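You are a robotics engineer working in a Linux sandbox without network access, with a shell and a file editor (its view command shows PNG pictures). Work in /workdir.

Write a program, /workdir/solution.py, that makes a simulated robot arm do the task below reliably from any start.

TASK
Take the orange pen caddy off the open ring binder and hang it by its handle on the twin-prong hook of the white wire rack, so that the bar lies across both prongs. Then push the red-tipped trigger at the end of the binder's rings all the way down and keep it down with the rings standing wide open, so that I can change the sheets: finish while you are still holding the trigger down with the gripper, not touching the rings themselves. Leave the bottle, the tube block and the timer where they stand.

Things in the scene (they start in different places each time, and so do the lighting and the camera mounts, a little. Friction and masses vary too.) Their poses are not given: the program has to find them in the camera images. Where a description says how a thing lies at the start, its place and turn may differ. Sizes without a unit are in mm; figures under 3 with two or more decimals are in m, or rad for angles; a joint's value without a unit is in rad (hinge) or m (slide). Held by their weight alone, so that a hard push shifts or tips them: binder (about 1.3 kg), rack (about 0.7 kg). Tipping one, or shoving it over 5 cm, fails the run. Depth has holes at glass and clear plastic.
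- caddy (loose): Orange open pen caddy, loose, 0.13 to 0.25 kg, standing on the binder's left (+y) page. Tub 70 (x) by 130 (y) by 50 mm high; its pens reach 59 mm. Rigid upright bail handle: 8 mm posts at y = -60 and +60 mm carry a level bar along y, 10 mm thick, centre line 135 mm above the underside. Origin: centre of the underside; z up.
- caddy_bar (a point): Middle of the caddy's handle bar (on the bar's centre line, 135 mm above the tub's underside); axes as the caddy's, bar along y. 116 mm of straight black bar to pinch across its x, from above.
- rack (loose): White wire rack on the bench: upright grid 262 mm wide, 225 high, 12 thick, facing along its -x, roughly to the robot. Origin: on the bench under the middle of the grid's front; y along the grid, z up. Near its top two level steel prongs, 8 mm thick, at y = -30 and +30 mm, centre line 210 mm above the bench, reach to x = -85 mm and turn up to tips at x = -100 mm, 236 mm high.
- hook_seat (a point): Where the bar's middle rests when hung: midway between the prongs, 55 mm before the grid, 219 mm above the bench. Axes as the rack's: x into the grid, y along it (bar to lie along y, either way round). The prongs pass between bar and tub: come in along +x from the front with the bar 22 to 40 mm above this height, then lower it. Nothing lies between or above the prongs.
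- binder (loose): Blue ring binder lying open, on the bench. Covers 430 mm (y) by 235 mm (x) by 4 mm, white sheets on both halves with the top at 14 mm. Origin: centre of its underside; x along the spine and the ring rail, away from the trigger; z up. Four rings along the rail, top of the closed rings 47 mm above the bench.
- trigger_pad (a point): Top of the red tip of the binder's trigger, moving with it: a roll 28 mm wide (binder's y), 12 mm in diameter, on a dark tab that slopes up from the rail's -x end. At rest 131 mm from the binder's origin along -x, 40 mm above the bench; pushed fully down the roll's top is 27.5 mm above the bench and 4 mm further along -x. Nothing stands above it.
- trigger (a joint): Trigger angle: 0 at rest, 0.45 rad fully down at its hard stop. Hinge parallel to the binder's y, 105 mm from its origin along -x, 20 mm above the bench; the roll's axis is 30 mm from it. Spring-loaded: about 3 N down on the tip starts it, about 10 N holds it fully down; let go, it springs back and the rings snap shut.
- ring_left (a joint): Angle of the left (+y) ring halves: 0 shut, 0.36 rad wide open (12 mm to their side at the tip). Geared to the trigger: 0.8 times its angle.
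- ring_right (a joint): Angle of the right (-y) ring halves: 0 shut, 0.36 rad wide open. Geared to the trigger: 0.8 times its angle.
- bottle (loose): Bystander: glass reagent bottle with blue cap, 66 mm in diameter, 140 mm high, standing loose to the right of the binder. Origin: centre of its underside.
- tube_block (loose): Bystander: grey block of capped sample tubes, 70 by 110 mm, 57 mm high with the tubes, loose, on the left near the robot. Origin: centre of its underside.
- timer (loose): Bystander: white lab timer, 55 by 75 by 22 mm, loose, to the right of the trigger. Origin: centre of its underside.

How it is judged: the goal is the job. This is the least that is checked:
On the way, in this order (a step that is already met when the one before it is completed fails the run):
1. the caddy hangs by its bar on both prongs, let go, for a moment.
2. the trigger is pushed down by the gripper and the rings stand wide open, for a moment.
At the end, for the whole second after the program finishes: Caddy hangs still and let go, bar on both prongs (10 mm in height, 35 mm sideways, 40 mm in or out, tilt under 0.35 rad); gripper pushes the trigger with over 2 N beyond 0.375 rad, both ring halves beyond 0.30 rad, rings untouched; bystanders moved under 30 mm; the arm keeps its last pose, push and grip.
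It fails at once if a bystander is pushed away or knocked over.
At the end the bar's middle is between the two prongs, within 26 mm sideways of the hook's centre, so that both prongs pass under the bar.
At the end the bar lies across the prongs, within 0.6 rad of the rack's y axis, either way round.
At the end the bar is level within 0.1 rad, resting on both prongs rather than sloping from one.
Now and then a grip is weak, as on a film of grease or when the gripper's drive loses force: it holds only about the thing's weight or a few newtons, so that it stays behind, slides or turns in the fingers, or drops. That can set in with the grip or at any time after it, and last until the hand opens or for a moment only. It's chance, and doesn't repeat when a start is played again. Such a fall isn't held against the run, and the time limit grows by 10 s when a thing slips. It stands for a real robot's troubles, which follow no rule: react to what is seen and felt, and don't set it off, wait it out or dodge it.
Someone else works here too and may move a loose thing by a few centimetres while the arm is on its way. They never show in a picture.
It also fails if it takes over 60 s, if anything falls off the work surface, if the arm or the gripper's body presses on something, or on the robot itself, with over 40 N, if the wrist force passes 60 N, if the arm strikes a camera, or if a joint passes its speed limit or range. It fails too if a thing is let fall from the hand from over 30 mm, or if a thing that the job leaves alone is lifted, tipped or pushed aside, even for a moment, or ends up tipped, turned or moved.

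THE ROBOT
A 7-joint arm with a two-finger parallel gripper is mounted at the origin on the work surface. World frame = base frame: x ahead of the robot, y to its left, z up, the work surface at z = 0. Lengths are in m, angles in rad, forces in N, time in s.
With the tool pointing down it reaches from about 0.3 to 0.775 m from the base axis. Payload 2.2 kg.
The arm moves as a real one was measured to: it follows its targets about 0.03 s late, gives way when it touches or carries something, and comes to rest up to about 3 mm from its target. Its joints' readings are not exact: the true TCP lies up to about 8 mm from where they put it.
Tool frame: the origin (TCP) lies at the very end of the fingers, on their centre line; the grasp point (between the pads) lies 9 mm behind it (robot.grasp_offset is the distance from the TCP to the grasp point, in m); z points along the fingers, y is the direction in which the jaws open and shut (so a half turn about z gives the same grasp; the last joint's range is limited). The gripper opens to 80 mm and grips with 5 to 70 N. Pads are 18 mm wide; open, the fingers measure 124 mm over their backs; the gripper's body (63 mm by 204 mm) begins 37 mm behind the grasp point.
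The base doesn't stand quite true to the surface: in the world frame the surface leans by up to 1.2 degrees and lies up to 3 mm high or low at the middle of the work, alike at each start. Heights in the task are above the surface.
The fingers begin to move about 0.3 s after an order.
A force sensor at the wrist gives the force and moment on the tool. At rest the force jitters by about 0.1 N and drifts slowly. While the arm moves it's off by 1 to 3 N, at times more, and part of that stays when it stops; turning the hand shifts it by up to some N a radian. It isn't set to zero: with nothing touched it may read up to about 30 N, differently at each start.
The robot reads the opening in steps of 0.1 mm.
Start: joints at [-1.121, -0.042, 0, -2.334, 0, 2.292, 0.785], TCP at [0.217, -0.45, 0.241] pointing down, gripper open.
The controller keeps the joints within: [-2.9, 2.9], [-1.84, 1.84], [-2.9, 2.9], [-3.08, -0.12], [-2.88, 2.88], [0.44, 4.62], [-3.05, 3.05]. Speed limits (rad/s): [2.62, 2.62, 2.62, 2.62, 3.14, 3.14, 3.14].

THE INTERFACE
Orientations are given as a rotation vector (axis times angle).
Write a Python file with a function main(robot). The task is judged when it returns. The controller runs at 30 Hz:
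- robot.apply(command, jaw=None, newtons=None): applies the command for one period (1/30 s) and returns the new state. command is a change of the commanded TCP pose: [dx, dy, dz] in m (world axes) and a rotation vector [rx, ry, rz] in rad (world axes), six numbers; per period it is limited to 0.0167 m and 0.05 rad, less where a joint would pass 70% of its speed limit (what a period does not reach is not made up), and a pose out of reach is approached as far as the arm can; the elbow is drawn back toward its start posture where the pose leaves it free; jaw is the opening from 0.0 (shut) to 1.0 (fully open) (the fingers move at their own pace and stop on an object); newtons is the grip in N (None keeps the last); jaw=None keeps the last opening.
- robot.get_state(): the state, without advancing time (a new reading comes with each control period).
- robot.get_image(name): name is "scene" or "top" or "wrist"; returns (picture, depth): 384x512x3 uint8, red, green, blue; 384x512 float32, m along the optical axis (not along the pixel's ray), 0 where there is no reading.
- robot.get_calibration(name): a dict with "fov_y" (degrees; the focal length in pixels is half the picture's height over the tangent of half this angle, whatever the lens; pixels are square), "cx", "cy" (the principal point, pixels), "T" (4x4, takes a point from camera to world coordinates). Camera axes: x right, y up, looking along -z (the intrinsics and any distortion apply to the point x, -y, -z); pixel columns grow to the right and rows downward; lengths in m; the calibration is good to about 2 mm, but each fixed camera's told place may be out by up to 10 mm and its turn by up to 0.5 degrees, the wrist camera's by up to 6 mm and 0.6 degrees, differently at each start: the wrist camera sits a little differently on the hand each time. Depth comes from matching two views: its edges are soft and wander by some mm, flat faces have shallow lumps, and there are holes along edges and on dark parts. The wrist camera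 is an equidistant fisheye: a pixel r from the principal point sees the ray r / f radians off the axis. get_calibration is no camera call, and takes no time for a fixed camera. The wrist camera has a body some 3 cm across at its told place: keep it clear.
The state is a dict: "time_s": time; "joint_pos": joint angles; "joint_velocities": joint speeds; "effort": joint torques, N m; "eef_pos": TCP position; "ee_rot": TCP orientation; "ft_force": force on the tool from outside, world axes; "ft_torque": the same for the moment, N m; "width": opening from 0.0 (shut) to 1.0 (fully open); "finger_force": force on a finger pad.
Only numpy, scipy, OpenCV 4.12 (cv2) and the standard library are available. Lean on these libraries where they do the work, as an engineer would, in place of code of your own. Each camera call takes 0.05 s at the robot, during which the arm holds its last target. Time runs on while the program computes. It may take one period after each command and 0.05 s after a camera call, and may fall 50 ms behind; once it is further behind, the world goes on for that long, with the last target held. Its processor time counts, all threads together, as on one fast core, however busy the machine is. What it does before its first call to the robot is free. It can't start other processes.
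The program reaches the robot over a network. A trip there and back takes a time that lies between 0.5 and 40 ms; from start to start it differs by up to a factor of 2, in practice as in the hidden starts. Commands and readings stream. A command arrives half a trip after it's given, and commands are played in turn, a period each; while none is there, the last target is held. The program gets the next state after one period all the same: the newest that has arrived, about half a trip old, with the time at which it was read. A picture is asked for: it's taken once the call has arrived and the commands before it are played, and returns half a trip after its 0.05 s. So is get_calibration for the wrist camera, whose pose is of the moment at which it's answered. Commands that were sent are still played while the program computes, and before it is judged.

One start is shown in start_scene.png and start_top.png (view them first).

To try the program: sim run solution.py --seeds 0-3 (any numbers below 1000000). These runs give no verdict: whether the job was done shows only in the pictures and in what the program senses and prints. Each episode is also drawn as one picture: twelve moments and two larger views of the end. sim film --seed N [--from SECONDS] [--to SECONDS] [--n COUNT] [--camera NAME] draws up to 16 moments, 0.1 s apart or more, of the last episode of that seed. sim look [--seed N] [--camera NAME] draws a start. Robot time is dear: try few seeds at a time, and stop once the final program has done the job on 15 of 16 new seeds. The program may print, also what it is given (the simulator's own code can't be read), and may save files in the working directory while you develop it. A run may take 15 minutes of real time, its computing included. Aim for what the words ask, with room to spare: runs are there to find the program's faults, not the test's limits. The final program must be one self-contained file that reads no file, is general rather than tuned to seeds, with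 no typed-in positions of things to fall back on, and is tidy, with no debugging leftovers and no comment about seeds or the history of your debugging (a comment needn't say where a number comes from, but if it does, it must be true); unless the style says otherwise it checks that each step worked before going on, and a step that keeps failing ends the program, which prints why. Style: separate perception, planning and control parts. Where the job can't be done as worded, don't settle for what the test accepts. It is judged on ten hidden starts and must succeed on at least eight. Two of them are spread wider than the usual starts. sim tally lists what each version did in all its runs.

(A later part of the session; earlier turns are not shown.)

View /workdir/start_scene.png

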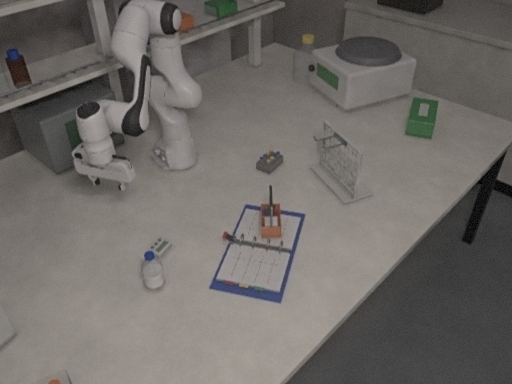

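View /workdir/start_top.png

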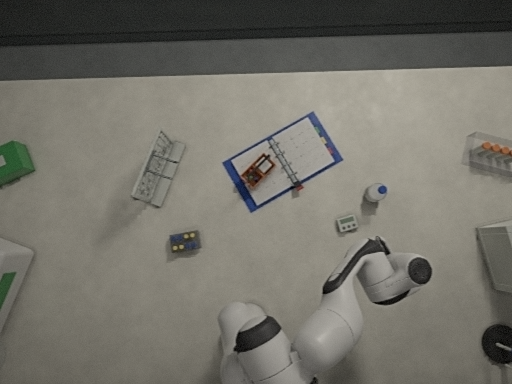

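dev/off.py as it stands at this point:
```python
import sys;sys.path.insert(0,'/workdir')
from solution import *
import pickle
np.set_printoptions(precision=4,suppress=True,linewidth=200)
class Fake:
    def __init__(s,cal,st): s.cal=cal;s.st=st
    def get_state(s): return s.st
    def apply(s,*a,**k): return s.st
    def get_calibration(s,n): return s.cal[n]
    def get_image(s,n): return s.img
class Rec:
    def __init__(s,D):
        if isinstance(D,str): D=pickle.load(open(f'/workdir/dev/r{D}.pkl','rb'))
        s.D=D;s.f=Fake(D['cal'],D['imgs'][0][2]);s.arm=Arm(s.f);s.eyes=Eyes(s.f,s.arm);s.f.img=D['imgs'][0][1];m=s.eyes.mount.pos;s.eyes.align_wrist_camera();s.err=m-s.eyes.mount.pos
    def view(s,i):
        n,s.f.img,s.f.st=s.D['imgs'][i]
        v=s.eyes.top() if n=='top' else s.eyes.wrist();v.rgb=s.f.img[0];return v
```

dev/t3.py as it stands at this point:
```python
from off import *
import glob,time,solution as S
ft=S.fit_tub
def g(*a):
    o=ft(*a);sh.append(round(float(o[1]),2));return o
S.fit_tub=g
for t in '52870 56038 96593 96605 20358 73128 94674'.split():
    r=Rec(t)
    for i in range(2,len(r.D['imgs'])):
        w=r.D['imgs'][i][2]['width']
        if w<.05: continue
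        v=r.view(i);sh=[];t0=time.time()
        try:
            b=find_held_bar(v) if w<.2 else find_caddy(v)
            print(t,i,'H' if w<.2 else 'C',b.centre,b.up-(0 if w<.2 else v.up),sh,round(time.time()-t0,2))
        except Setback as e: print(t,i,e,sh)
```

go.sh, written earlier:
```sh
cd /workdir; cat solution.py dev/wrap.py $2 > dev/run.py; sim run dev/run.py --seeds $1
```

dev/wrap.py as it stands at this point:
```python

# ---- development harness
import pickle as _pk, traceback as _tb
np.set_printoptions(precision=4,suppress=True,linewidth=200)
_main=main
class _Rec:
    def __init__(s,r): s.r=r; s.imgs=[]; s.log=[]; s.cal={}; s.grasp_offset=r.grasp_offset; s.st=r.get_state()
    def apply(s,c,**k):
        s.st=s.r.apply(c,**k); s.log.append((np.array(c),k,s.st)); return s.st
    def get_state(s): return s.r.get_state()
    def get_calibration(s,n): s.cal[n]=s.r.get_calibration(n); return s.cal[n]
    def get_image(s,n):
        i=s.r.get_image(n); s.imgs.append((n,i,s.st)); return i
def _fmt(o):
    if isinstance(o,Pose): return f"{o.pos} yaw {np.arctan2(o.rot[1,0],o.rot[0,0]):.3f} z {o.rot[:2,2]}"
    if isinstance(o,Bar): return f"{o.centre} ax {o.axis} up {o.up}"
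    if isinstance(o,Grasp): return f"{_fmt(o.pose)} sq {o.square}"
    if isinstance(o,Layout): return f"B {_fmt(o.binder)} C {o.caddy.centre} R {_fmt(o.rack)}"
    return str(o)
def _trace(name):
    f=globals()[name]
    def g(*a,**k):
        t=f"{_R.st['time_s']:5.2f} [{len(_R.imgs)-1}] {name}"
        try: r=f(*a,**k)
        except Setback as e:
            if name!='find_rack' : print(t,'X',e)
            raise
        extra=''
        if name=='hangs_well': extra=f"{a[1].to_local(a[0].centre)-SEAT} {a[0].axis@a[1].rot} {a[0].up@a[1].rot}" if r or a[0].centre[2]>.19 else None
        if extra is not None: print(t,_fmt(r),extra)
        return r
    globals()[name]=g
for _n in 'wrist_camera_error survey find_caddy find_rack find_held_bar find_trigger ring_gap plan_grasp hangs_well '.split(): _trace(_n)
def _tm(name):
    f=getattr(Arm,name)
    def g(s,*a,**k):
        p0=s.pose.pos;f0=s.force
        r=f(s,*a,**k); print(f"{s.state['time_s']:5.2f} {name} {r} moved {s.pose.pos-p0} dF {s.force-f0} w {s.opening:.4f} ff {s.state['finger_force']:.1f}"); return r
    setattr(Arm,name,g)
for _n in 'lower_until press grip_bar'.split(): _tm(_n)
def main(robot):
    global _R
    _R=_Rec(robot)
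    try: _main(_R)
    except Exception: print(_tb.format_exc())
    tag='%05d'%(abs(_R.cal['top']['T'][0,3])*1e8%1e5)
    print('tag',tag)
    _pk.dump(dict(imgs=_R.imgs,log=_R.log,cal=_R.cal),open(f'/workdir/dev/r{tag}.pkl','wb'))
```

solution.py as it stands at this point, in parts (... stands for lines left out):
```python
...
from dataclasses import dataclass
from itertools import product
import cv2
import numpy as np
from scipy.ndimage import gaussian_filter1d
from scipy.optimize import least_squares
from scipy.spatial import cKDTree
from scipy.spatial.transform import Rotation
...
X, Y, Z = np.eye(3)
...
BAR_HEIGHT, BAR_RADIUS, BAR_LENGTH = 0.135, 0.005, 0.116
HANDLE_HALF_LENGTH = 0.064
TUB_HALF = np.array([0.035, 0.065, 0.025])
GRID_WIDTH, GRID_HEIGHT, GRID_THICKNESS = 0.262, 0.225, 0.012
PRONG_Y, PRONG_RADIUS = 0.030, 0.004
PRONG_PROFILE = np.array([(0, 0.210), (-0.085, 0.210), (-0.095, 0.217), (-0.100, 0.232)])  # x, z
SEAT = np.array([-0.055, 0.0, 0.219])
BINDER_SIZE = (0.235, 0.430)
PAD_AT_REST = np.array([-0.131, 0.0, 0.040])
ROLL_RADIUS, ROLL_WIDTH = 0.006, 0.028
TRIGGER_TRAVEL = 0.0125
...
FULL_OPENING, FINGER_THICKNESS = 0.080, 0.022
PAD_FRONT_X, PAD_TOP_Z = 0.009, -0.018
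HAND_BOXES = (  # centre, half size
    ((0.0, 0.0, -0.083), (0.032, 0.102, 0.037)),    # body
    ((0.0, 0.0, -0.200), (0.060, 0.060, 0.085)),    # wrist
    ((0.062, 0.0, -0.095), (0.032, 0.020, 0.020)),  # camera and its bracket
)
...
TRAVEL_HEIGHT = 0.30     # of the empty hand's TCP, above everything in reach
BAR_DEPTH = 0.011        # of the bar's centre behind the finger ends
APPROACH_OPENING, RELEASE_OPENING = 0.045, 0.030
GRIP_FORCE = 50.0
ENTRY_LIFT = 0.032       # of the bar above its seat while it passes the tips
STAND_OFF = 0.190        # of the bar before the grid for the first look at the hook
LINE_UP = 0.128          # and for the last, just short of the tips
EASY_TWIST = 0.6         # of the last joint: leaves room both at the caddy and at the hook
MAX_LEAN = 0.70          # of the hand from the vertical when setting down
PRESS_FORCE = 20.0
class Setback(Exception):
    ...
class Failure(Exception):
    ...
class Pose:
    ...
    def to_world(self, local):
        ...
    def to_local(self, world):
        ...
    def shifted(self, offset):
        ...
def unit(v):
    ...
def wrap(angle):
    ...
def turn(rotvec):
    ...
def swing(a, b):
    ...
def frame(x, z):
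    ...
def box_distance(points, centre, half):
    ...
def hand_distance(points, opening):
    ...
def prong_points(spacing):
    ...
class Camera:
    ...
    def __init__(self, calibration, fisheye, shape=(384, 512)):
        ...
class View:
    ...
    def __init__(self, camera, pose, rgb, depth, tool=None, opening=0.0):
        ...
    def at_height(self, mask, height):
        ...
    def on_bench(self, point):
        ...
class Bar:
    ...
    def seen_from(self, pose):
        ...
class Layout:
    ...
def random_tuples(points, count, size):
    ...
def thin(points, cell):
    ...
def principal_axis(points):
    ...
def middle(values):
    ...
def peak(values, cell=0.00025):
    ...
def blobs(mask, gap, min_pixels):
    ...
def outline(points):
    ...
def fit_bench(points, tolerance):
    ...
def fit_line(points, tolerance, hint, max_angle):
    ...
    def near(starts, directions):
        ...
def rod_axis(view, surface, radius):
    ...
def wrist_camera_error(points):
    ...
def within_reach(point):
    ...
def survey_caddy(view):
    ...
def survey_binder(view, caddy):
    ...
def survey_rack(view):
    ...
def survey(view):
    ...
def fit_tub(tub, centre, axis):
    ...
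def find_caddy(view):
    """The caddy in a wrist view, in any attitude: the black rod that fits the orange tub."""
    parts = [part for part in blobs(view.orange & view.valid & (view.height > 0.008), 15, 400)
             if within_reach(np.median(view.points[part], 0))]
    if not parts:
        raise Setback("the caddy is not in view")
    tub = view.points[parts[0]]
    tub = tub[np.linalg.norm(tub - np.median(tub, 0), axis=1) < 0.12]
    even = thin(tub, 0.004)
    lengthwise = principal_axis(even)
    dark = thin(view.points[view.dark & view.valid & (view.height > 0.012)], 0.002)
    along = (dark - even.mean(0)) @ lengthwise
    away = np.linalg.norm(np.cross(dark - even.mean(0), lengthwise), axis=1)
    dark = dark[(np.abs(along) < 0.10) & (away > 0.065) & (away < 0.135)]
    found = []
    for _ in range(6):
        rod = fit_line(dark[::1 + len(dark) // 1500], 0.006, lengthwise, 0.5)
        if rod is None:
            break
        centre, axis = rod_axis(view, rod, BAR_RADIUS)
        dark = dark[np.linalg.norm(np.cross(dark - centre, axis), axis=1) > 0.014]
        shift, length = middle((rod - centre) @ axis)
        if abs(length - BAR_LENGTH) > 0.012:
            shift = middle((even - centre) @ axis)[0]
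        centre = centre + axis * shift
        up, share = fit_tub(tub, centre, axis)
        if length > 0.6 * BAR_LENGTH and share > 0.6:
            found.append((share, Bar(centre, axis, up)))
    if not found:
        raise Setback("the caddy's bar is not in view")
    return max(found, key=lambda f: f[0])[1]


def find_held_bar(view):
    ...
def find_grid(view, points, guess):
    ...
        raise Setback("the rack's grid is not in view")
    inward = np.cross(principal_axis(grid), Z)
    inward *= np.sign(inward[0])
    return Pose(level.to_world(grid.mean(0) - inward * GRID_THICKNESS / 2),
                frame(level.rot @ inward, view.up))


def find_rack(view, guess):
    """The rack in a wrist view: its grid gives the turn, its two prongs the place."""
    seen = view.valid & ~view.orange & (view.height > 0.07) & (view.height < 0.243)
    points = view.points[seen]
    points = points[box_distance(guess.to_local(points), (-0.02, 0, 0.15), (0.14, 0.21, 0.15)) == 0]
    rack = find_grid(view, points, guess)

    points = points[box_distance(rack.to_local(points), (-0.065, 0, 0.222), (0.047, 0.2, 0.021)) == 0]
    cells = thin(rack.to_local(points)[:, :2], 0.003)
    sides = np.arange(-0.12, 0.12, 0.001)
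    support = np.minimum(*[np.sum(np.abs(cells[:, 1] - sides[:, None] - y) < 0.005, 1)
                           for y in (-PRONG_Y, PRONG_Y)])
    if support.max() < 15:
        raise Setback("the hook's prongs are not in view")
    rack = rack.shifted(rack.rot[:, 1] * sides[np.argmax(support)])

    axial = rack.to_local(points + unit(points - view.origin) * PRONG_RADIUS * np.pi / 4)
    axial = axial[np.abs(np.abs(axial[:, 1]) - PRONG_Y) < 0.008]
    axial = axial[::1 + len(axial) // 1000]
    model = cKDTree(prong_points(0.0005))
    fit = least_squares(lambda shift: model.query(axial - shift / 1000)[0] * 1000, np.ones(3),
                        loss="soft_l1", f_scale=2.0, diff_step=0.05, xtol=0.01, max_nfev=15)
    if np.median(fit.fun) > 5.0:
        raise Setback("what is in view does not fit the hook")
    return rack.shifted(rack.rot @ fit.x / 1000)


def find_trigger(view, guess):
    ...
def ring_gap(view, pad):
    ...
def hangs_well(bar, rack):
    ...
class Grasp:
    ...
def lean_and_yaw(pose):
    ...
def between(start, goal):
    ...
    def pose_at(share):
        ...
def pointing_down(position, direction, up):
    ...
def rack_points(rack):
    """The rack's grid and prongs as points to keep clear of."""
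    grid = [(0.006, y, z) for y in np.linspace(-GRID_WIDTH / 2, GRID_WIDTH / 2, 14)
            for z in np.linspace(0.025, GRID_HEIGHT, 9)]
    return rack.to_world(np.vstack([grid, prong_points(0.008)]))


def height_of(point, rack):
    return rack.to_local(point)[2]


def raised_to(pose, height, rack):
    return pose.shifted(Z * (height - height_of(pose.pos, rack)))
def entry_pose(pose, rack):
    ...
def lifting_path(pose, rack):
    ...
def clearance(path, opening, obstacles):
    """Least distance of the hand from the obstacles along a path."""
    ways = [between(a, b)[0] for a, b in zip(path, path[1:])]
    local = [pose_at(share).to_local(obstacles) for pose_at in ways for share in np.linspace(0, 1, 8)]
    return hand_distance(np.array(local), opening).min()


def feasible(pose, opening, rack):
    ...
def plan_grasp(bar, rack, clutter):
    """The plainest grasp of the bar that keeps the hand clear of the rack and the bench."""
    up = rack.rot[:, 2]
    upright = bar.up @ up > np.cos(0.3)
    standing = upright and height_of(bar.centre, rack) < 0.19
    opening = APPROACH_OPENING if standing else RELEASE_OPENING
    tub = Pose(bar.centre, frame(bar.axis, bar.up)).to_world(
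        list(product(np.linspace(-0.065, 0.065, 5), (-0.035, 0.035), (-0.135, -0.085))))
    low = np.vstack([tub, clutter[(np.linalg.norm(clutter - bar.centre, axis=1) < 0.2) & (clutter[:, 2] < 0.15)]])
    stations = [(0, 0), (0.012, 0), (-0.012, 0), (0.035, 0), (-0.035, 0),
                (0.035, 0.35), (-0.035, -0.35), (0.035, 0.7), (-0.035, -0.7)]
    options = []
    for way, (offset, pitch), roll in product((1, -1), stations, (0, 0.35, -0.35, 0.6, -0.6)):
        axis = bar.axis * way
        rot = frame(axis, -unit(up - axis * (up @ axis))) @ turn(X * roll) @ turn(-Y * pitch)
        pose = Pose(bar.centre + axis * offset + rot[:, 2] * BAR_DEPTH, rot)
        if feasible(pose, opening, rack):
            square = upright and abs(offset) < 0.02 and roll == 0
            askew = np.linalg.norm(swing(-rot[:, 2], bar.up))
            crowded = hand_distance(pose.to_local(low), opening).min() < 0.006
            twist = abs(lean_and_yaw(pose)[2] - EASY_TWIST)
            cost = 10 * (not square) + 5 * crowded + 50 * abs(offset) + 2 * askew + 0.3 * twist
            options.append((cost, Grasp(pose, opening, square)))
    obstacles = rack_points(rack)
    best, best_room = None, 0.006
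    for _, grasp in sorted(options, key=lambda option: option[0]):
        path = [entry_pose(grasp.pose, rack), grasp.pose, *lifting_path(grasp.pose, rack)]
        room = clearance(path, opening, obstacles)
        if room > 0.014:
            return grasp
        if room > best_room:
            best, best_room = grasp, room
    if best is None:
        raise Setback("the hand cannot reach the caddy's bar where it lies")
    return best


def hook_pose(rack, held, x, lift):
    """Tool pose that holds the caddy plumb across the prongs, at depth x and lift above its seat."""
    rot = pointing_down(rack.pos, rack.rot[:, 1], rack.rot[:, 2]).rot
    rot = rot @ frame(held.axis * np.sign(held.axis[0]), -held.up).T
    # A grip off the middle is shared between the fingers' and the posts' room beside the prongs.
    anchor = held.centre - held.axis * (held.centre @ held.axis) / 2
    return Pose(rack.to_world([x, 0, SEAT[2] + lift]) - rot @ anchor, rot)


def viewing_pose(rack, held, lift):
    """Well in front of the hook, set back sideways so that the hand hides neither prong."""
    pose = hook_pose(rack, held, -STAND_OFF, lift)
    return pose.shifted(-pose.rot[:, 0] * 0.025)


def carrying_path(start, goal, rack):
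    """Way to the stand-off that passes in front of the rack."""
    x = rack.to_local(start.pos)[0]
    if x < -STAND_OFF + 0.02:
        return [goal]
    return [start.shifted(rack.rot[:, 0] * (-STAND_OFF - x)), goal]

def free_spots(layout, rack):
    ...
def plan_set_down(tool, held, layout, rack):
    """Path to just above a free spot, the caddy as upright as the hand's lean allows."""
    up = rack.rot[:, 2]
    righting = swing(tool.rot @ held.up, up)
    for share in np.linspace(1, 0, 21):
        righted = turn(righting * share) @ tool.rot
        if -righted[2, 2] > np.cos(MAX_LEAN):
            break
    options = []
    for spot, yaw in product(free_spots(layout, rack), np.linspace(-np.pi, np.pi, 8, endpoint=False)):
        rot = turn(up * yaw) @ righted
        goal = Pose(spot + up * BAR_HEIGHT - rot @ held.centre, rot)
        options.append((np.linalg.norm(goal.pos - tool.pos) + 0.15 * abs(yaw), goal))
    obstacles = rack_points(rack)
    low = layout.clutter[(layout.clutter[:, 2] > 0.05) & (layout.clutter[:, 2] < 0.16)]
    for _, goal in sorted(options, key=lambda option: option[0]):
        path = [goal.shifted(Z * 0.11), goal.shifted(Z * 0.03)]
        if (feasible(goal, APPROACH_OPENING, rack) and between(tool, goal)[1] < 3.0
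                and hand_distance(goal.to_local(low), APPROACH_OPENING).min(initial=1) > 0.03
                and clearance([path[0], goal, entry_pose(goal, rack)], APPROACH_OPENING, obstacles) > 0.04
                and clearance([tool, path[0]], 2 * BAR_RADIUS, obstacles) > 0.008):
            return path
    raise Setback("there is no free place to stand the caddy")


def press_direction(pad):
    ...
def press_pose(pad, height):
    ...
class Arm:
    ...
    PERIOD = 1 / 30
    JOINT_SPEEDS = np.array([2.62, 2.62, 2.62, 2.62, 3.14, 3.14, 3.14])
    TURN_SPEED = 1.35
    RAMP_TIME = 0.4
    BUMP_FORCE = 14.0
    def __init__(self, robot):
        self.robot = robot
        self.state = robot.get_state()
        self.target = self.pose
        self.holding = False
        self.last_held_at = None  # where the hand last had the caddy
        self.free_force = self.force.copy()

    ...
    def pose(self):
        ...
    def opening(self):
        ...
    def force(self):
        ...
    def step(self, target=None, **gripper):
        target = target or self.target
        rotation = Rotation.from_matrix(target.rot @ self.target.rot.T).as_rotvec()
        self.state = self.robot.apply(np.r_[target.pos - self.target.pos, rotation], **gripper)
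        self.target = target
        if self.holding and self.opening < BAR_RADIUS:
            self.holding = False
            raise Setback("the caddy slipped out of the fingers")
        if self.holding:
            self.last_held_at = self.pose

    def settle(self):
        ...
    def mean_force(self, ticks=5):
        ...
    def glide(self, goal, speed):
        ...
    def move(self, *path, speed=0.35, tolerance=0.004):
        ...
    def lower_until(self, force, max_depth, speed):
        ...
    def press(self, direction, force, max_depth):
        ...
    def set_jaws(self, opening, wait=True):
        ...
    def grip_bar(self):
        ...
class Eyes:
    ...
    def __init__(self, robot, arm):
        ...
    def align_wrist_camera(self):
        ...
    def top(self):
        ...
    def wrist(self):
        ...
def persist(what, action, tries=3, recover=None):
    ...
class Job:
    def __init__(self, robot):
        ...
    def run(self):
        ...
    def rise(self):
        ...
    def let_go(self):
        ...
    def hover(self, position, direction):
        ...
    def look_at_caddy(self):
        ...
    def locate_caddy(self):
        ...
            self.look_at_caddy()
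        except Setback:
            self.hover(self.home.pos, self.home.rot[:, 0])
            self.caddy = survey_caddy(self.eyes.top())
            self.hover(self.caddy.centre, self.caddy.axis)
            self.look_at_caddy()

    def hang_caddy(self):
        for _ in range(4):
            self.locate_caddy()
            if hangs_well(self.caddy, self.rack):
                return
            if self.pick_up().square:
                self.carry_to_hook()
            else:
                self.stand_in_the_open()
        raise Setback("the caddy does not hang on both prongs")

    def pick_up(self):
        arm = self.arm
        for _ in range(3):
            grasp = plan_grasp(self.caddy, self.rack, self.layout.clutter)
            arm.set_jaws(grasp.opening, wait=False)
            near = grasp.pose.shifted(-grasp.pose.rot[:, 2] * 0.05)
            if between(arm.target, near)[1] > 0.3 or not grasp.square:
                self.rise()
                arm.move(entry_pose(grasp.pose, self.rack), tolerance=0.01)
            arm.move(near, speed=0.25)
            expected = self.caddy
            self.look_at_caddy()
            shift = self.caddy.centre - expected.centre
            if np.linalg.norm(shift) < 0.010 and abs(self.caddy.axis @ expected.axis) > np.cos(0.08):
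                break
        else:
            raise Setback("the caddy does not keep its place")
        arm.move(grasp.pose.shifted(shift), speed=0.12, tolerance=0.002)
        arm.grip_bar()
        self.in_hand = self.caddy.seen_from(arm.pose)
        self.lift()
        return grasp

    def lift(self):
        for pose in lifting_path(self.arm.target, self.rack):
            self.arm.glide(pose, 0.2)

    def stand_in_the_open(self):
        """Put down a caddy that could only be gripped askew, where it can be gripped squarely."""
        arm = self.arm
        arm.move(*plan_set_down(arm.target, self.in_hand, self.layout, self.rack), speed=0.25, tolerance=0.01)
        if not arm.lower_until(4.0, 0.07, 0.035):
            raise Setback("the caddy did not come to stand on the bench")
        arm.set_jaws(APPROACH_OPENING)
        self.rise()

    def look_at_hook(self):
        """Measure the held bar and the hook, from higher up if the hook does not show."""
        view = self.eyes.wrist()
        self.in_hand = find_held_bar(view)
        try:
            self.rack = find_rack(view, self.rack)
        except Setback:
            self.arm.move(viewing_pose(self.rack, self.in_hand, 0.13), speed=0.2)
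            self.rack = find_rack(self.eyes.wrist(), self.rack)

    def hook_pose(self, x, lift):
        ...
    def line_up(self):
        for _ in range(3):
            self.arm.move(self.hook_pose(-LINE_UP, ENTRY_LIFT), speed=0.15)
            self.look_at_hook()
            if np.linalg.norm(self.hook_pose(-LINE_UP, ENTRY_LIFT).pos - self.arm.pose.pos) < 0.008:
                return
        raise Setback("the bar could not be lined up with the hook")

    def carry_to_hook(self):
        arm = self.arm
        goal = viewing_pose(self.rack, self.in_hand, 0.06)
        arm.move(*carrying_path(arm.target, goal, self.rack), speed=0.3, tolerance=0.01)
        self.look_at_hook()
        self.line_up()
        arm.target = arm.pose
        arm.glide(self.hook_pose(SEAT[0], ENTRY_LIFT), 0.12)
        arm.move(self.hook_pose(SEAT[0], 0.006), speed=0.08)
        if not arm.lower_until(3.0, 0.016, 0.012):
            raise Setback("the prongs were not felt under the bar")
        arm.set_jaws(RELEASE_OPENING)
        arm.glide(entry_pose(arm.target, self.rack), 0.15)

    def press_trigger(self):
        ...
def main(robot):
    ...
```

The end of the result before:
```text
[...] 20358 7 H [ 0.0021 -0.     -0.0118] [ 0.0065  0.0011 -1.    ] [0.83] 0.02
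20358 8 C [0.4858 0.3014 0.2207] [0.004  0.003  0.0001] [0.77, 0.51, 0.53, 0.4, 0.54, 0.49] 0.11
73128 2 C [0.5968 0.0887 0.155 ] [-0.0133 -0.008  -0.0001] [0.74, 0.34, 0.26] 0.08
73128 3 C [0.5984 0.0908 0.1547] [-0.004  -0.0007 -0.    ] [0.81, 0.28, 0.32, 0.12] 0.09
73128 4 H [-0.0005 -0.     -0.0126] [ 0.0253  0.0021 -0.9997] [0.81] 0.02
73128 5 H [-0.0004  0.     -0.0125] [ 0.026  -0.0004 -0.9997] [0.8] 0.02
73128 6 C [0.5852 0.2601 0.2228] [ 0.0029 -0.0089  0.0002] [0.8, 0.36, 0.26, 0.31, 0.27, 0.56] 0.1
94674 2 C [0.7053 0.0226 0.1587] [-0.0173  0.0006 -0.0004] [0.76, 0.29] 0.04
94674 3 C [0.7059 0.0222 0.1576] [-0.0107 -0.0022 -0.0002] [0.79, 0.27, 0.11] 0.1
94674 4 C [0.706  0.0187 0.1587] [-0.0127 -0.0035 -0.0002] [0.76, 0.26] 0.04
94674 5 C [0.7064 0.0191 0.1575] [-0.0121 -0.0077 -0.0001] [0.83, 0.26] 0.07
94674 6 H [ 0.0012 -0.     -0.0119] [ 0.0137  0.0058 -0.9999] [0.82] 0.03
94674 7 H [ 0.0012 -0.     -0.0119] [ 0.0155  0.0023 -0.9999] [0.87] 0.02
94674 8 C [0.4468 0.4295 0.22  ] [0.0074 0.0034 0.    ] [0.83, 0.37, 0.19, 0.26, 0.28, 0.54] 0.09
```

```bash
cd /workdir; python3 - <<'E'
exec(open('dev/ed.py').read())
rep("share > 0.6:","share > (0.55 if up @ view.up > 0.9 else 0.7):")
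rep('''    if best is None:
        raise Setback("the hand cannot reach the caddy's bar where it lies")
    return best

''','''    return best


def plan_draw_out(bar, rack, clutter):
    """Path of the shut fingers that pulls a caddy fallen toward the rack away by its rim."""
    inward, _, up = rack.rot.T
    if bar.up @ inward < 0.4:
        raise Setback("the hand cannot reach the caddy's bar where it lies")
    upper_side = unit(up - bar.up * (up @ bar.up))
    outward = -unit(np.cross(np.cross(up, bar.up), up))
    obstacles = np.vstack([rack_points(rack), low_clutter(clutter, bar.centre + outward * 0.2, rack)])
    options = []
    for lean, way, offset in product((0.5, 0.75, 0.95), (1, -1), (0, 0.025, -0.025)):
        rot = frame(outward * way, -up * np.cos(lean) - outward * np.sin(lean))
        start = Pose(bar.centre - bar.up * 0.056 + upper_side * 0.018 + bar.axis * offset, rot)
        end = start.shifted(outward * (0.12 - 0.08 * (bar.up @ up)))
        path = [entry_pose(start, rack), start, end, entry_pose(end, rack)]
        if feasible(start, 0, rack) and feasible(end, 0, rack):
            options.append((min(clearance(path, 0, obstacles), 0.02) - 0.005 * lean - 0.1 * abs(offset), path))
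    room, path = max(options, key=lambda option: option[0], default=(0, None))
    if room <= 0:
        raise Setback("the hand cannot reach the caddy where it lies against the rack")
    return path

''')
rep('keeps the hand clear of the rack and the bench."""','keeps the hand clear of the rack and the bench, or None."""')
rep("    low = np.vstack([tub, clutter[(np.linalg.norm(clutter - bar.centre, axis=1) < 0.2) & (clutter[:, 2] < 0.15)]])","    low = np.vstack([tub, low_clutter(clutter, bar.centre, rack)])")
rep("""    low = layout.clutter[(layout.clutter[:, 2] > 0.05) & (layout.clutter[:, 2] < 0.16)]
""","")
rep("hand_distance(goal.to_local(low), APPROACH_OPENING).min(initial=1) > 0.03","clearance([goal, goal], APPROACH_OPENING, low_clutter(layout.clutter, goal.pos, rack)) > 0.03")
rep("    return hand_distance(np.array(local), opening).min()","    return hand_distance(np.array(local), opening).min(initial=np.inf)")
rep("def height_of",'''def low_clutter(clutter, near, rack):
    """The points of the smaller things round a place, without those of the rack."""
    local = rack.to_local(clutter)
    of_rack = box_distance(local, (-0.03, 0, 0.1), (0.09, 0.18, 0.2)) == 0
    return clutter[~of_rack & (local[:, 2] < 0.16) & (np.linalg.norm(clutter - near, axis=1) < 0.3)]


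def height_of''')
between("    def hang_caddy","    def lift(self)",'''    def hang_caddy(self):
        for _ in range(5):
            self.locate_caddy()
            if hangs_well(self.caddy, self.rack):
                return
            grasp = self.approach()
            if grasp is None:
                self.draw_out()
                continue
            self.pick_up(grasp)
            if grasp.square:
                self.carry_to_hook()
            else:
                self.stand_in_the_open()
        raise Setback("the caddy does not hang on both prongs")

    def approach(self):
        """Come close to the bar and look again until it is where it was expected."""
        arm = self.arm
        for _ in range(3):
            grasp = plan_grasp(self.caddy, self.rack, self.layout.clutter)
            if grasp is None:
                return None
            arm.set_jaws(grasp.opening, wait=False)
            near = grasp.pose.shifted(-grasp.pose.rot[:, 2] * 0.05)
            if between(arm.target, near)[1] > 0.3 or not grasp.square:
                arm.glide(entry_pose(arm.target, self.rack), 0.25)
                arm.glide(entry_pose(grasp.pose, self.rack), 0.3)
            arm.move(near, speed=0.25)
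            expected = self.caddy
            self.look_at_caddy()
            shift = self.caddy.centre - expected.centre
            if np.linalg.norm(shift) < 0.010 and abs(self.caddy.axis @ expected.axis) > np.cos(0.08):
                return Grasp(grasp.pose.shifted(shift), grasp.opening, grasp.square)
        raise Setback("the caddy does not keep its place")

    def pick_up(self, grasp):
        self.arm.move(grasp.pose, speed=0.12, tolerance=0.002)
        self.arm.grip_bar()
        self.in_hand = self.caddy.seen_from(self.arm.pose)
        self.lift()

    def draw_out(self):
        """Pull a caddy that has fallen against the rack to where its bar can be gripped."""
        entry, start, end, leave = plan_draw_out(self.caddy, self.rack, self.layout.clutter)
        self.arm.set_jaws(0.0, wait=False)
        self.arm.move(entry_pose(self.arm.target, self.rack), entry, start, speed=0.25)
        self.arm.glide(end, 0.08)
        self.arm.glide(leave, 0.2)
        self.arm.set_jaws(RELEASE_OPENING, wait=False)
        self.arm.last_contact = Pose(end.pos, frame(self.caddy.axis, -Z))

''')
rep("last_held_at = None  # where the hand last had the caddy","last_contact = None  # where the hand last had hold of the caddy")
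rep("last_held_at","last_contact");rep("held_at","contact")
rep("self.hook_pose(-LINE_UP, ENTRY_LIFT), speed=0.15)","self.hook_pose(-LINE_UP, ENTRY_LIFT), speed=0.18, tolerance=0.006)")
rep("self.arm.pose.pos) < 0.008:","self.arm.pose.pos) < 0.009:")
save()
E
sed -i 's/plan_grasp hangs_well/plan_grasp plan_draw_out hangs_well/; s/^    return str(o)/    if isinstance(o,list): return _fmt(o[1])\n    return str(o)/' dev/wrap.py
cat > dev/t3.py <<'E'
from off import *
import time
r=Rec('52870');L=survey(r.view(1));v=r.view(7);K=find_rack(v,L.rack);b=find_caddy(v);t=time.time();print(plan_grasp(b,K,L.clutter),time.time()-t)
p=plan_draw_out(b,K,L.clutter);print([K.to_local(q.pos) for q in p],K.rot.T@p[0].rot,clearance(p,0,rack_points(K)),lean_and_yaw(p[1]),time.time()-t)
E
python3 dev/t3.py && bash dev/go.sh 2-3 dev/dC.py
```

```text
None 0.39078831672668457
[array([-0.3471,  0.064 ,  0.2996]), array([-0.0566,  0.0646,  0.0919]), array([-0.127 ,  0.0644,  0.0919]), array([-0.4175,  0.0639,  0.2996])] [[ 0.5817  0.0019  0.8134]
 [ 0.0011 -1.      0.0016]
 [ 0.8134 -0.     -0.5817]] 0.014505081252181983 (array([ 0.8067, -0.4989,  0.    ]), np.float64(1.0490857345418223), np.float64(-0.2709316062065086)) 0.4616892337799072
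seed 2: ran (53.53 s, 0.5 s of it while the program computed)
  peaks (forces smoothed over 0.04 s; joint_speed as a share of its limit): {'wrist_N': 21.03, 'joint_speed': 0.65}; upsets: ['rack was moved 19 mm at 18.9 s']
  printed:
     0.00 [0] wrist_camera_error [-0.0049  0.001   0.0004] 
     0.00 [1] survey B [ 0.682  -0.1066  0.0112] yaw -0.221 z [-0.0121  0.0112] C [0.7136 0.0158 0.1452] R [0.5601 0.4057 0.0039] yaw 0.887 z [-0.0121  0.0112] 
     3.04 [2] find_caddy [0.7106 0.0169 0.1572] ax [-0.6384 -0.7697 -0.0009] up [-0.0256  0.0201  0.9995] 
     3.04 [2] plan_grasp [0.7109 0.0167 0.1462] yaw 0.878 z [ 0.0242 -0.019 ] sq True 
     4.67 [3] find_caddy [0.7093 0.0177 0.1573] ax [-0.6421 -0.7666 -0.0113] up [-0.033   0.0129  0.9994] 
     6.94 grip_bar None moved [ 0.      0.0001 -0.    ] dF [-0.0106  0.2521 -0.5788] w 0.0087 ff 50.0
    10.13 [4] find_held_bar [ 0.001  -0.     -0.0129] ax [ 1.     -0.      0.0069] up [ 0.0069  0.004  -1.    ] 
    10.13 [4] find_rack [0.5613 0.4115 0.0051] yaw 0.847 z [-0.0237  0.0046] 
    11.75 [5] find_held_bar [ 0.0011 -0.     -0.013 ] ax [ 0.9999 -0.      0.0129] up [ 0.0129  0.0063 -0.9999] 
    11.75 [5] find_rack [0.5592 0.4148 0.0044] yaw 0.887 z [-0.0233  0.0027] 
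    hanging the caddy: harness drop
    15.07 [6] find_rack [0.5612 0.4135 0.004 ] yaw 0.860 z [-0.0235  0.0032] 
    15.07 [6] find_caddy [0.4619 0.3512 0.1365] ax [-0.7043  0.7096 -0.02  ] up [-0.0236  0.0047  0.9997] 
    15.07 [6] plan_grasp [0.4443 0.3775 0.1274] yaw 2.144 z [0.6366 0.1273] sq False 
    18.44 [7] find_caddy [0.459  0.3517 0.1352] ax [-0.7033  0.7109 -0.0068] up [-0.0034  0.0062  1.    ] 
    20.71 grip_bar None moved [0.     0.0003 0.0005] dF [ 0.2892  0.2642 -0.8402] w 0.0088 ff 50.0
    26.21 lower_until True moved [ 0.     -0.0001 -0.0263] dF [-1.283   0.551   4.5718] w 0.0088 ff 50.0
    29.77 [8] find_caddy [0.2272 0.3343 0.1338] ax [-0.7247  0.6889 -0.0125] up [-0.0185 -0.0013  0.9998] 
    29.77 [8] plan_grasp [0.2274 0.3344 0.1228] yaw 2.382 z [0.0186 0.0015] sq True 
    31.43 [9] find_caddy [0.2271 0.3327 0.1334] ax [-0.7184  0.6956 -0.0074] up [-0.0183 -0.0083  0.9998] 
    33.73 grip_bar None moved [-0.  0.  0.] dF [-0.0282 -0.1091 -0.8657] w 0.0087 ff 50.0
    36.58 [10] find_held_bar [ 0.0031 -0.     -0.0118] ax [ 0.9999 -0.      0.0144] up [ 0.0144 -0.0024 -0.9999] 
    36.58 [10] find_rack [0.5768 0.4041 0.0055] yaw 0.868 z [-0.0231  0.0032] 
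    38.11 [11] find_held_bar [ 0.0029 -0.     -0.0115] ax [ 1.     -0.      0.0097] up [ 0.0097 -0.0006 -1.    ] 
    38.11 [11] find_rack [0.5766 0.4046 0.0045] yaw 0.867 z [-0.0236  0.0028] 
    41.10 lower_until True moved [-0.0003 -0.0002 -0.0072] dF [-0.5399 -0.2481  3.1399] w 0.0087 ff 50.0
    43.06 [12] find_rack [0.5769 0.404  0.0044] yaw 0.862 z [-0.0231  0.0023] 
    43.06 [12] find_caddy [0.5347 0.3644 0.2208] ax [-0.7631  0.6463 -0.0067] up [-0.0134 -0.0055  0.9999] 
    43.06 [12] hangs_well True [ 0.0003  0.0021 -0.0018] [-0.006   0.9999  0.0124] [ 0.0004 -0.0124  0.9999]
    The caddy hangs on both prongs.
    46.95 [13] find_trigger [ 0.5477 -0.0749  0.047 ] yaw -0.256 z [-0.0193  0.0203] 
    48.52 [14] find_trigger [ 0.5473 -0.074   0.0477] yaw -0.239 z [-0.0193  0.02  ] 
    52.05 press None moved [-0.0083  0.0017 -0.0216] dF [-8.9375  2.0633 19.0061] w 0.0005 ff 9.4
    52.14 [15] ring_gap 0.02216498309925781 
    Holding the trigger down with the rings wide open.
    tag 96605
seed 3: ran (56.13 s, 0.81 s of it while the program computed)
  peaks (forces smoothed over 0.04 s; joint_speed as a share of its limit): {'wrist_N': 19.92, 'joint_speed': 0.64}; upsets: ['rack was moved 25 mm at 15.9 s']
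  printed:
     0.00 [0] wrist_camera_error [ 0.0003  0.0009 -0.0029] 
     0.00 [1] survey B [ 0.6241 -0.1873  0.0149] yaw -0.301 z [-0.0064  0.018 ] C [ 0.6277 -0.065   0.1477] R [0.6103 0.2838 0.0063] yaw 1.045 z [-0.0064  0.018 ] 
     2.91 [2] find_caddy [ 0.6353 -0.0553  0.1575] ax [-0.5979 -0.8015  0.0046] up [-0.0239  0.0235  0.9994] 
     2.91 [2] plan_grasp [ 0.6355 -0.0555  0.1465] yaw 0.930 z [ 0.0151 -0.0169] sq True 
     4.53 [3] find_caddy [ 0.6356 -0.0548  0.1573] ax [-0.6007 -0.7994 -0.0018] up [-0.0205  0.0132  0.9997] 
     6.83 grip_bar None moved [ 0.  0. -0.] dF [-0.6505  0.0756  0.1887] w 0.0087 ff 50.0
    hanging the caddy: the caddy slipped out of the fingers
     9.18 [4] find_caddy [ 0.636  -0.0538  0.1575] ax [-0.602  -0.7985 -0.0016] up [-0.0256  0.0173  0.9995] 
     9.18 [4] plan_grasp [ 0.6362 -0.0539  0.1465] yaw 0.925 z [ 0.0184 -0.0119] sq True 
    10.35 [5] find_caddy [ 0.6354 -0.0551  0.157 ] ax [-0.5969 -0.8023 -0.0034] up [-0.0264  0.0154  0.9995] 
    12.08 grip_bar None moved [-0.  0. -0.] dF [-0.345   0.049  -0.7627] w 0.0087 ff 50.0
    15.33 [6] find_held_bar [ 0.0012 -0.     -0.0121] ax [ 1.     -0.      0.0057] up [ 0.0057  0.0053 -1.    ] 
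    15.33 [6] find_rack [0.6183 0.2989 0.0045] yaw 1.039 z [-0.0219  0.0177] 
    17.01 [7] find_held_bar [ 0.0013 -0.     -0.0124] ax [ 0.9999 -0.      0.0138] up [ 0.0138  0.0012 -0.9999] 
    17.01 [7] find_rack [0.606  0.3219 0.0044] yaw 1.033 z [-0.0217  0.0154] 
    18.31 [8] find_held_bar [ 0.0012 -0.     -0.0122] ax [ 1.     -0.      0.0094] up [ 0.0094  0.0041 -0.9999] 
    18.31 [8] find_rack [0.6056 0.3232 0.0044] yaw 1.042 z [-0.0214  0.0145] 
    hanging the caddy: harness drop
    20.91 [9] find_rack [0.6063 0.3223 0.0042] yaw 1.041 z [-0.0215  0.0149] 
    20.91 [9] find_caddy [0.4862 0.2222 0.1377] ax [-0.8639  0.5033 -0.0174] up [-0.0198  0.0005  0.9998] 
    20.91 [9] plan_grasp [0.458  0.2429 0.1267] yaw 2.614 z [0.1858 0.2864] sq False 
    23.75 [10] find_caddy [0.4821 0.225  0.1378] ax [-0.8627  0.5053 -0.0227] up [-0.0133  0.0221  0.9997] 
    26.05 grip_bar None moved [-0.0001  0.0001  0.0001] dF [ 0.06    0.2219 -0.6431] w 0.0087 ff 50.0
    30.25 lower_until True moved [-0.0007  0.     -0.0302] dF [-2.7851  0.235   7.4316] w 0.0088 ff 50.0
    33.93 [11] find_rack [0.6093 0.3188 0.0044] yaw 0.976 z [-0.0208  0.017 ] 
    33.93 [11] find_caddy [0.4851 0.1136 0.1398] ax [-0.8648  0.5014 -0.0254] up [-0.0229  0.0112  0.9997] 
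    33.93 [11] plan_grasp [0.4854 0.1134 0.1289] yaw 2.616 z [ 0.0198 -0.0165] sq True 
    35.68 [12] find_caddy [0.4841 0.1149 0.1389] ax [-0.8635  0.5038 -0.024 ] up [-0.019   0.0151  0.9997] 
    37.42 grip_bar None moved [ 0. -0. -0.] dF [ 0.1159  0.2628 -1.2827] w 0.0087 ff 50.0
    39.24 [13] find_held_bar [ 0.0001 -0.     -0.0119] ax [ 0.9999 -0.      0.0172] up [ 0.0172 -0.0107 -0.9998] 
    39.24 [13] find_rack [0.6065 0.3209 0.0048] yaw 1.023 z [-0.0221  0.0161] 
    40.19 [14] find_held_bar [ 0.0005 -0.     -0.0116] ax [ 1.     -0.      0.0091] up [ 0.0091 -0.0069 -0.9999] 
    40.19 [14] find_rack [0.6059 0.3227 0.0044] yaw 1.040 z [-0.0217  0.0148] 
    43.58 lower_until True moved [-0.0002 -0.0001 -0.0067] dF [-0.3411 -0.175   3.1459] w 0.0087 ff 50.0
    45.54 [15] find_rack [0.6058 0.3227 0.0054] yaw 1.034 z [-0.0208  0.0131] 
    45.54 [15] find_caddy [0.5699 0.279  0.2227] ax [-0.8612  0.5076 -0.0271] up [-0.0258  0.0095  0.9996] 
    45.54 [15] hangs_well True [-0.0011  0.0031 -0.0017] [-0.0037  1.     -0.0025] [-0.0057  0.0025  1.    ]
    The caddy hangs on both prongs.
    49.67 [16] find_trigger [ 0.5055 -0.1398  0.0482] yaw -0.291 z [-0.0188  0.0117] 
    51.22 [17] find_trigger [ 0.5046 -0.1394  0.0481] yaw -0.297 z [-0.0171  0.0112] 
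    54.65 press None moved [-0.0076  0.0023 -0.0213] dF [-6.7732  1.8442 18.5488] w 0.0005 ff 9.2
    54.74 [18] ring_gap 0.021243285639350747 
    Holding the trigger down with the rings wide open.
    tag 52870
seed 2 drawn, picture: /workdir/pics/film_33_2.png
seed 3 drawn, picture: /workdir/pics/film_33_3.png
2 run
```

```bash
cd /workdir; python3 - <<'E'
exec(open('dev/ed.py').read())
rep('''def find_rack(view, guess):
    """The rack in a wrist view: its grid gives the turn, its two prongs the place."""''','''def find_rack(view, guess, engaged=False):
    """The rack in a wrist view: its grid gives the turn, its two prongs the place.

    With the handle engaged round the prongs the fingers hide one of them, and the other will do.
    """''')
between("    sides = np.arange(-0.12","    if support.max() < 15",'''    sides = np.arange(-0.12, 0.12, 0.001)
    if engaged:
        sides = sides[np.abs(sides - rack.to_local(guess.pos)[1]) < PRONG_Y - PRONG_RADIUS]
    counts = [np.sum(np.abs(cells[:, 1] - sides[:, None] - y) < 0.005, 1) for y in (-PRONG_Y, PRONG_Y)]
    support = np.max(counts, 0) if engaged else np.min(counts, 0)
''')
rep("if support.max() < 15","if support.max(initial=0) < 15")
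between("        arm.target = arm.pose\n        arm.glide(self.hook_pose","        arm.set_jaws(RELEASE_OPENING)\n        arm.glide(entry",'''        arm.move(self.hook_pose(SEAT[0], ENTRY_LIFT), speed=0.12)
        self.rack = find_rack(self.eyes.wrist(), self.rack, engaged=True)
        above_seat = self.hook_pose(SEAT[0], ENTRY_LIFT)
        if np.linalg.norm(above_seat.pos - arm.pose.pos) > 0.007:
            arm.move(above_seat, speed=0.08)
        felt = arm.lower_until(3.0, ENTRY_LIFT + 0.012, 0.02)
        if not felt or abs(above_seat.pos[2] - arm.pose.pos[2] - ENTRY_LIFT) > 0.008:
            raise Setback("the prongs were not felt where they should be")
''')
rep("grasp.pose.rot[:, 2] * 0.05)","grasp.pose.rot[:, 2] * 0.035)")
rep("self.arm.move(grasp.pose, speed=0.12","self.arm.move(grasp.pose, speed=0.06")
rep("abs(length - BAR_LENGTH) > 0.012","abs(length - BAR_LENGTH) > 0.007")
save()
E
cat > dev/t3.py <<'E'
from off import *
r=Rec('94674');L=survey(r.view(1));K=find_rack(r.view(6),L.rack);print(K.pos)
for d in (-.02,0,.02):
    print(find_rack(r.view(7),K.shifted(K.rot@[d,d,0]),True).pos)
E
python3 dev/t3.py
cat > dev/dD.py <<'E'

_lu=Job.line_up;_n=[0]
def _line(s):
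    _lu(s)
    if not _n[0]:
        _n[0]=1;a=s.arm;a.holding=False
        a.move(Pose(a.target.pos+Z*.02+s.rack.rot[:,0]*-.005,turn(s.rack.rot[:,1]*.4)@a.target.rot))
        a.step(jaw=.2)
        for i in range(20): a.step()
        a.move(Pose(a.target.pos+Z*.04,turn(s.rack.rot[:,1]*-.4)@a.target.rot))
        raise Setback('harness drop')
Job.line_up=_line
E
bash dev/go.sh 4-4 dev/dD.py; bash dev/go.sh 0-0 dev/dD.py
```

```text
[0.4837 0.4606 0.0017]
[0.484  0.4626 0.0016]
[0.4837 0.4627 0.0017]
[0.484  0.4626 0.0016]
seed 4: stopped at 60.00 s: out of time (60.0 s, 0.54 s of it while the program computed)
  peaks (forces smoothed over 0.04 s; joint_speed as a share of its limit): {'wrist_N': 11.23, 'joint_speed': 0.79}
  printed:
     0.00 [0] wrist_camera_error [0.0005 0.0003 0.0044] 
     0.00 [1] survey B [ 0.5819 -0.1843  0.0022] yaw -0.341 z [-0.0058  0.0125] C [ 0.6274 -0.0758  0.1361] R [ 0.5299  0.4751 -0.0064] yaw 0.993 z [-0.0058  0.0125] 
     2.86 [2] find_caddy [ 0.6423 -0.0748  0.1581] ax [-0.6189 -0.7855  0.002 ] up [-0.0216  0.0196  0.9996] 
     2.86 [2] plan_grasp [ 0.6425 -0.075   0.1471] yaw 0.903 z [ 0.0177 -0.0165] sq True 
     4.48 [3] find_caddy [ 0.642  -0.0749  0.1576] ax [-0.621  -0.7838 -0.0009] up [-0.027   0.0203  0.9994] 
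     6.95 grip_bar None moved [ 0.  0. -0.] dF [-0.0978  0.0154 -0.3975] w 0.0087 ff 50.0
    10.38 [4] find_held_bar [-0.0007 -0.     -0.0124] ax [ 1.     -0.     -0.0001] up [-0.0001  0.0046 -1.    ] 
    10.38 [4] find_rack [0.5413 0.4833 0.0029] yaw 0.996 z [-0.0214  0.0109] 
    11.94 [5] find_held_bar [-0.0007 -0.     -0.0126] ax [ 1.     -0.      0.0083] up [ 0.0083  0.0073 -0.9999] 
    11.94 [5] find_rack [0.54   0.4854 0.0027] yaw 1.022 z [-0.0212  0.0094] 
    hanging the caddy: harness drop
    16.25 [6] find_rack [0.541  0.4856 0.0024] yaw 1.021 z [-0.0203  0.0093] 
    16.25 [6] find_caddy [0.393  0.2158 0.0677] ax [-0.6619  0.7495 -0.0151] up [-0.7351 -0.6449  0.2092] 
    16.25 [6] plan_grasp [0.3932 0.2157 0.0567] yaw 2.294 z [ 0.0168 -0.0053] sq False 
    19.07 [7] find_caddy [0.3919 0.2149 0.0673] ax [-0.6682  0.7439 -0.0129] up [-0.7289 -0.6511  0.2117] 
    hanging the caddy: the hand bumped into something
    21.88 [8] find_caddy [0.3925 0.2146 0.0685] ax [-0.6581  0.7526 -0.0202] up [-0.7386 -0.6403  0.2109] 
    21.88 [8] plan_grasp [0.3927 0.2145 0.0575] yaw 2.289 z [ 0.0186 -0.0106] sq False 
    23.88 [9] find_caddy [0.3911 0.2156 0.0674] ax [-0.6656  0.746  -0.0192] up [-0.7322 -0.6479  0.2102] 
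    26.02 grip_bar None moved [ 0.0004  0.0004 -0.0001] dF [-1.1806 -0.0317  3.0256] w 0.0088 ff 53.0
    30.48 lower_until True moved [-0.0009 -0.0002 -0.0355] dF [-0.7019  0.3332  4.4605] w 0.0087 ff 50.0
    34.21 [10] find_caddy X the caddy's bar is not in view
    hanging the caddy: the caddy is not in the top camera's view
    42.40 [12] find_caddy X the caddy's bar is not in view
    hanging the caddy: the caddy is not in the top camera's view
    50.59 [14] find_caddy X the caddy is not in view
    hanging the caddy: the caddy is not in the top camera's view
    58.77 [16] find_caddy X the caddy is not in view
seed 4 drawn, picture: /workdir/pics/film_34_4.png
1 run
seed 0: stopped at 70.00 s: out of time (70.0 s, 0.49 s of it while the program computed)
  peaks (forces smoothed over 0.04 s; joint_speed as a share of its limit): {'wrist_N': 8.63, 'joint_speed': 0.82}
  printed:
     0.00 [0] wrist_camera_error [-0.0029  0.0029 -0.0031] 
     0.00 [1] survey B [ 0.6525 -0.0958  0.0032] yaw -0.302 z [-0.0062  0.0118] C [0.705  0.0197 0.1371] R [ 0.4857  0.4552 -0.0044] yaw 0.791 z [-0.0062  0.0118] 
     3.27 [2] find_caddy [0.7054 0.0225 0.1586] ax [-0.0615 -0.998   0.0112] up [-0.0169  0.0123  0.9998] 
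     3.27 [2] plan_grasp [0.7056 0.0224 0.1476] yaw 1.509 z [ 0.0136 -0.0121] sq True 
     4.88 [3] find_caddy [0.706  0.0213 0.1574] ax [-0.0674 -0.9977  0.0055] up [-0.0046  0.0058  1.    ] 
     7.35 grip_bar None moved [ 0.  0. -0.] dF [ 0.2644  0.1898 -0.0263] w 0.0087 ff 50.0
    11.30 [4] find_held_bar [ 0.0026 -0.     -0.012 ] ax [ 1.     -0.      0.0094] up [ 0.0094  0.0081 -0.9999] 
    11.30 [4] find_rack [0.4842 0.4591 0.0018] yaw 0.782 z [-0.0155  0.0142] 
    12.88 [5] find_held_bar [ 0.0027 -0.     -0.0121] ax [ 0.9999 -0.      0.0133] up [ 0.0133  0.0064 -0.9999] 
    12.88 [5] find_rack [0.4831 0.463  0.0014] yaw 0.825 z [-0.0143  0.0128] 
    hanging the caddy: harness drop
    17.22 [6] find_rack [0.4843 0.4611 0.0018] yaw 0.803 z [-0.0143  0.0129] 
    17.22 [6] find_caddy [0.2947 0.2404 0.07  ] ax [-0.5878  0.8089 -0.0123] up [-0.7901 -0.5708  0.2232] 
    17.22 [6] plan_grasp [0.2978 0.2425 0.0596] yaw 2.199 z [0.2872 0.1945] sq False 
    22.48 [7] find_caddy [0.2943 0.2371 0.0665] ax [-0.5942  0.8042 -0.0157] up [-0.7838 -0.5745  0.2358] 
    24.90 grip_bar None moved [ 0.0001 -0.0001 -0.    ] dF [ 0.0736 -0.0827 -0.0597] w 0.0087 ff 50.0
    hanging the caddy: the caddy slipped out of the fingers
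    30.23 [8] find_rack [0.4861 0.457  0.0022] yaw 0.748 z [-0.0133  0.0128] 
    30.23 [8] find_caddy [0.2892 0.2364 0.0711] ax [-0.5807  0.8138 -0.0217] up [-0.7943 -0.5606  0.2343] 
    30.23 [8] plan_grasp [0.2924 0.2385 0.0608] yaw 2.191 z [0.2935 0.1844] sq False 
    35.02 [9] find_caddy [0.2891 0.2353 0.0673] ax [-0.5811  0.8138 -0.0084] up [-0.7914 -0.5627  0.239 ] 
    37.36 grip_bar None moved [ 0.0001  0.     -0.    ] dF [ 0.1353 -0.1701  0.0681] w 0.0087 ff 50.0
    44.09 lower_until True moved [ 0.0001  0.0001 -0.0296] dF [ 0.9152 -0.4635  9.456 ] w 0.0087 ff 50.0
    47.72 [10] find_rack [0.4765 0.4715 0.0005] yaw 0.942 z [-0.0103  0.0093] 
    47.72 [10] find_caddy X the caddy's bar is not in view
    hanging the caddy: the caddy is not in the top camera's view
    55.75 [12] find_caddy X the caddy is not in view
    hanging the caddy: the caddy is not in the top camera's view
    63.79 [14] find_caddy X the caddy is not in view
    hanging the caddy: the caddy is not in the top camera's view
seed 0 drawn, picture: /workdir/pics/film_35_0.png
1 run
```

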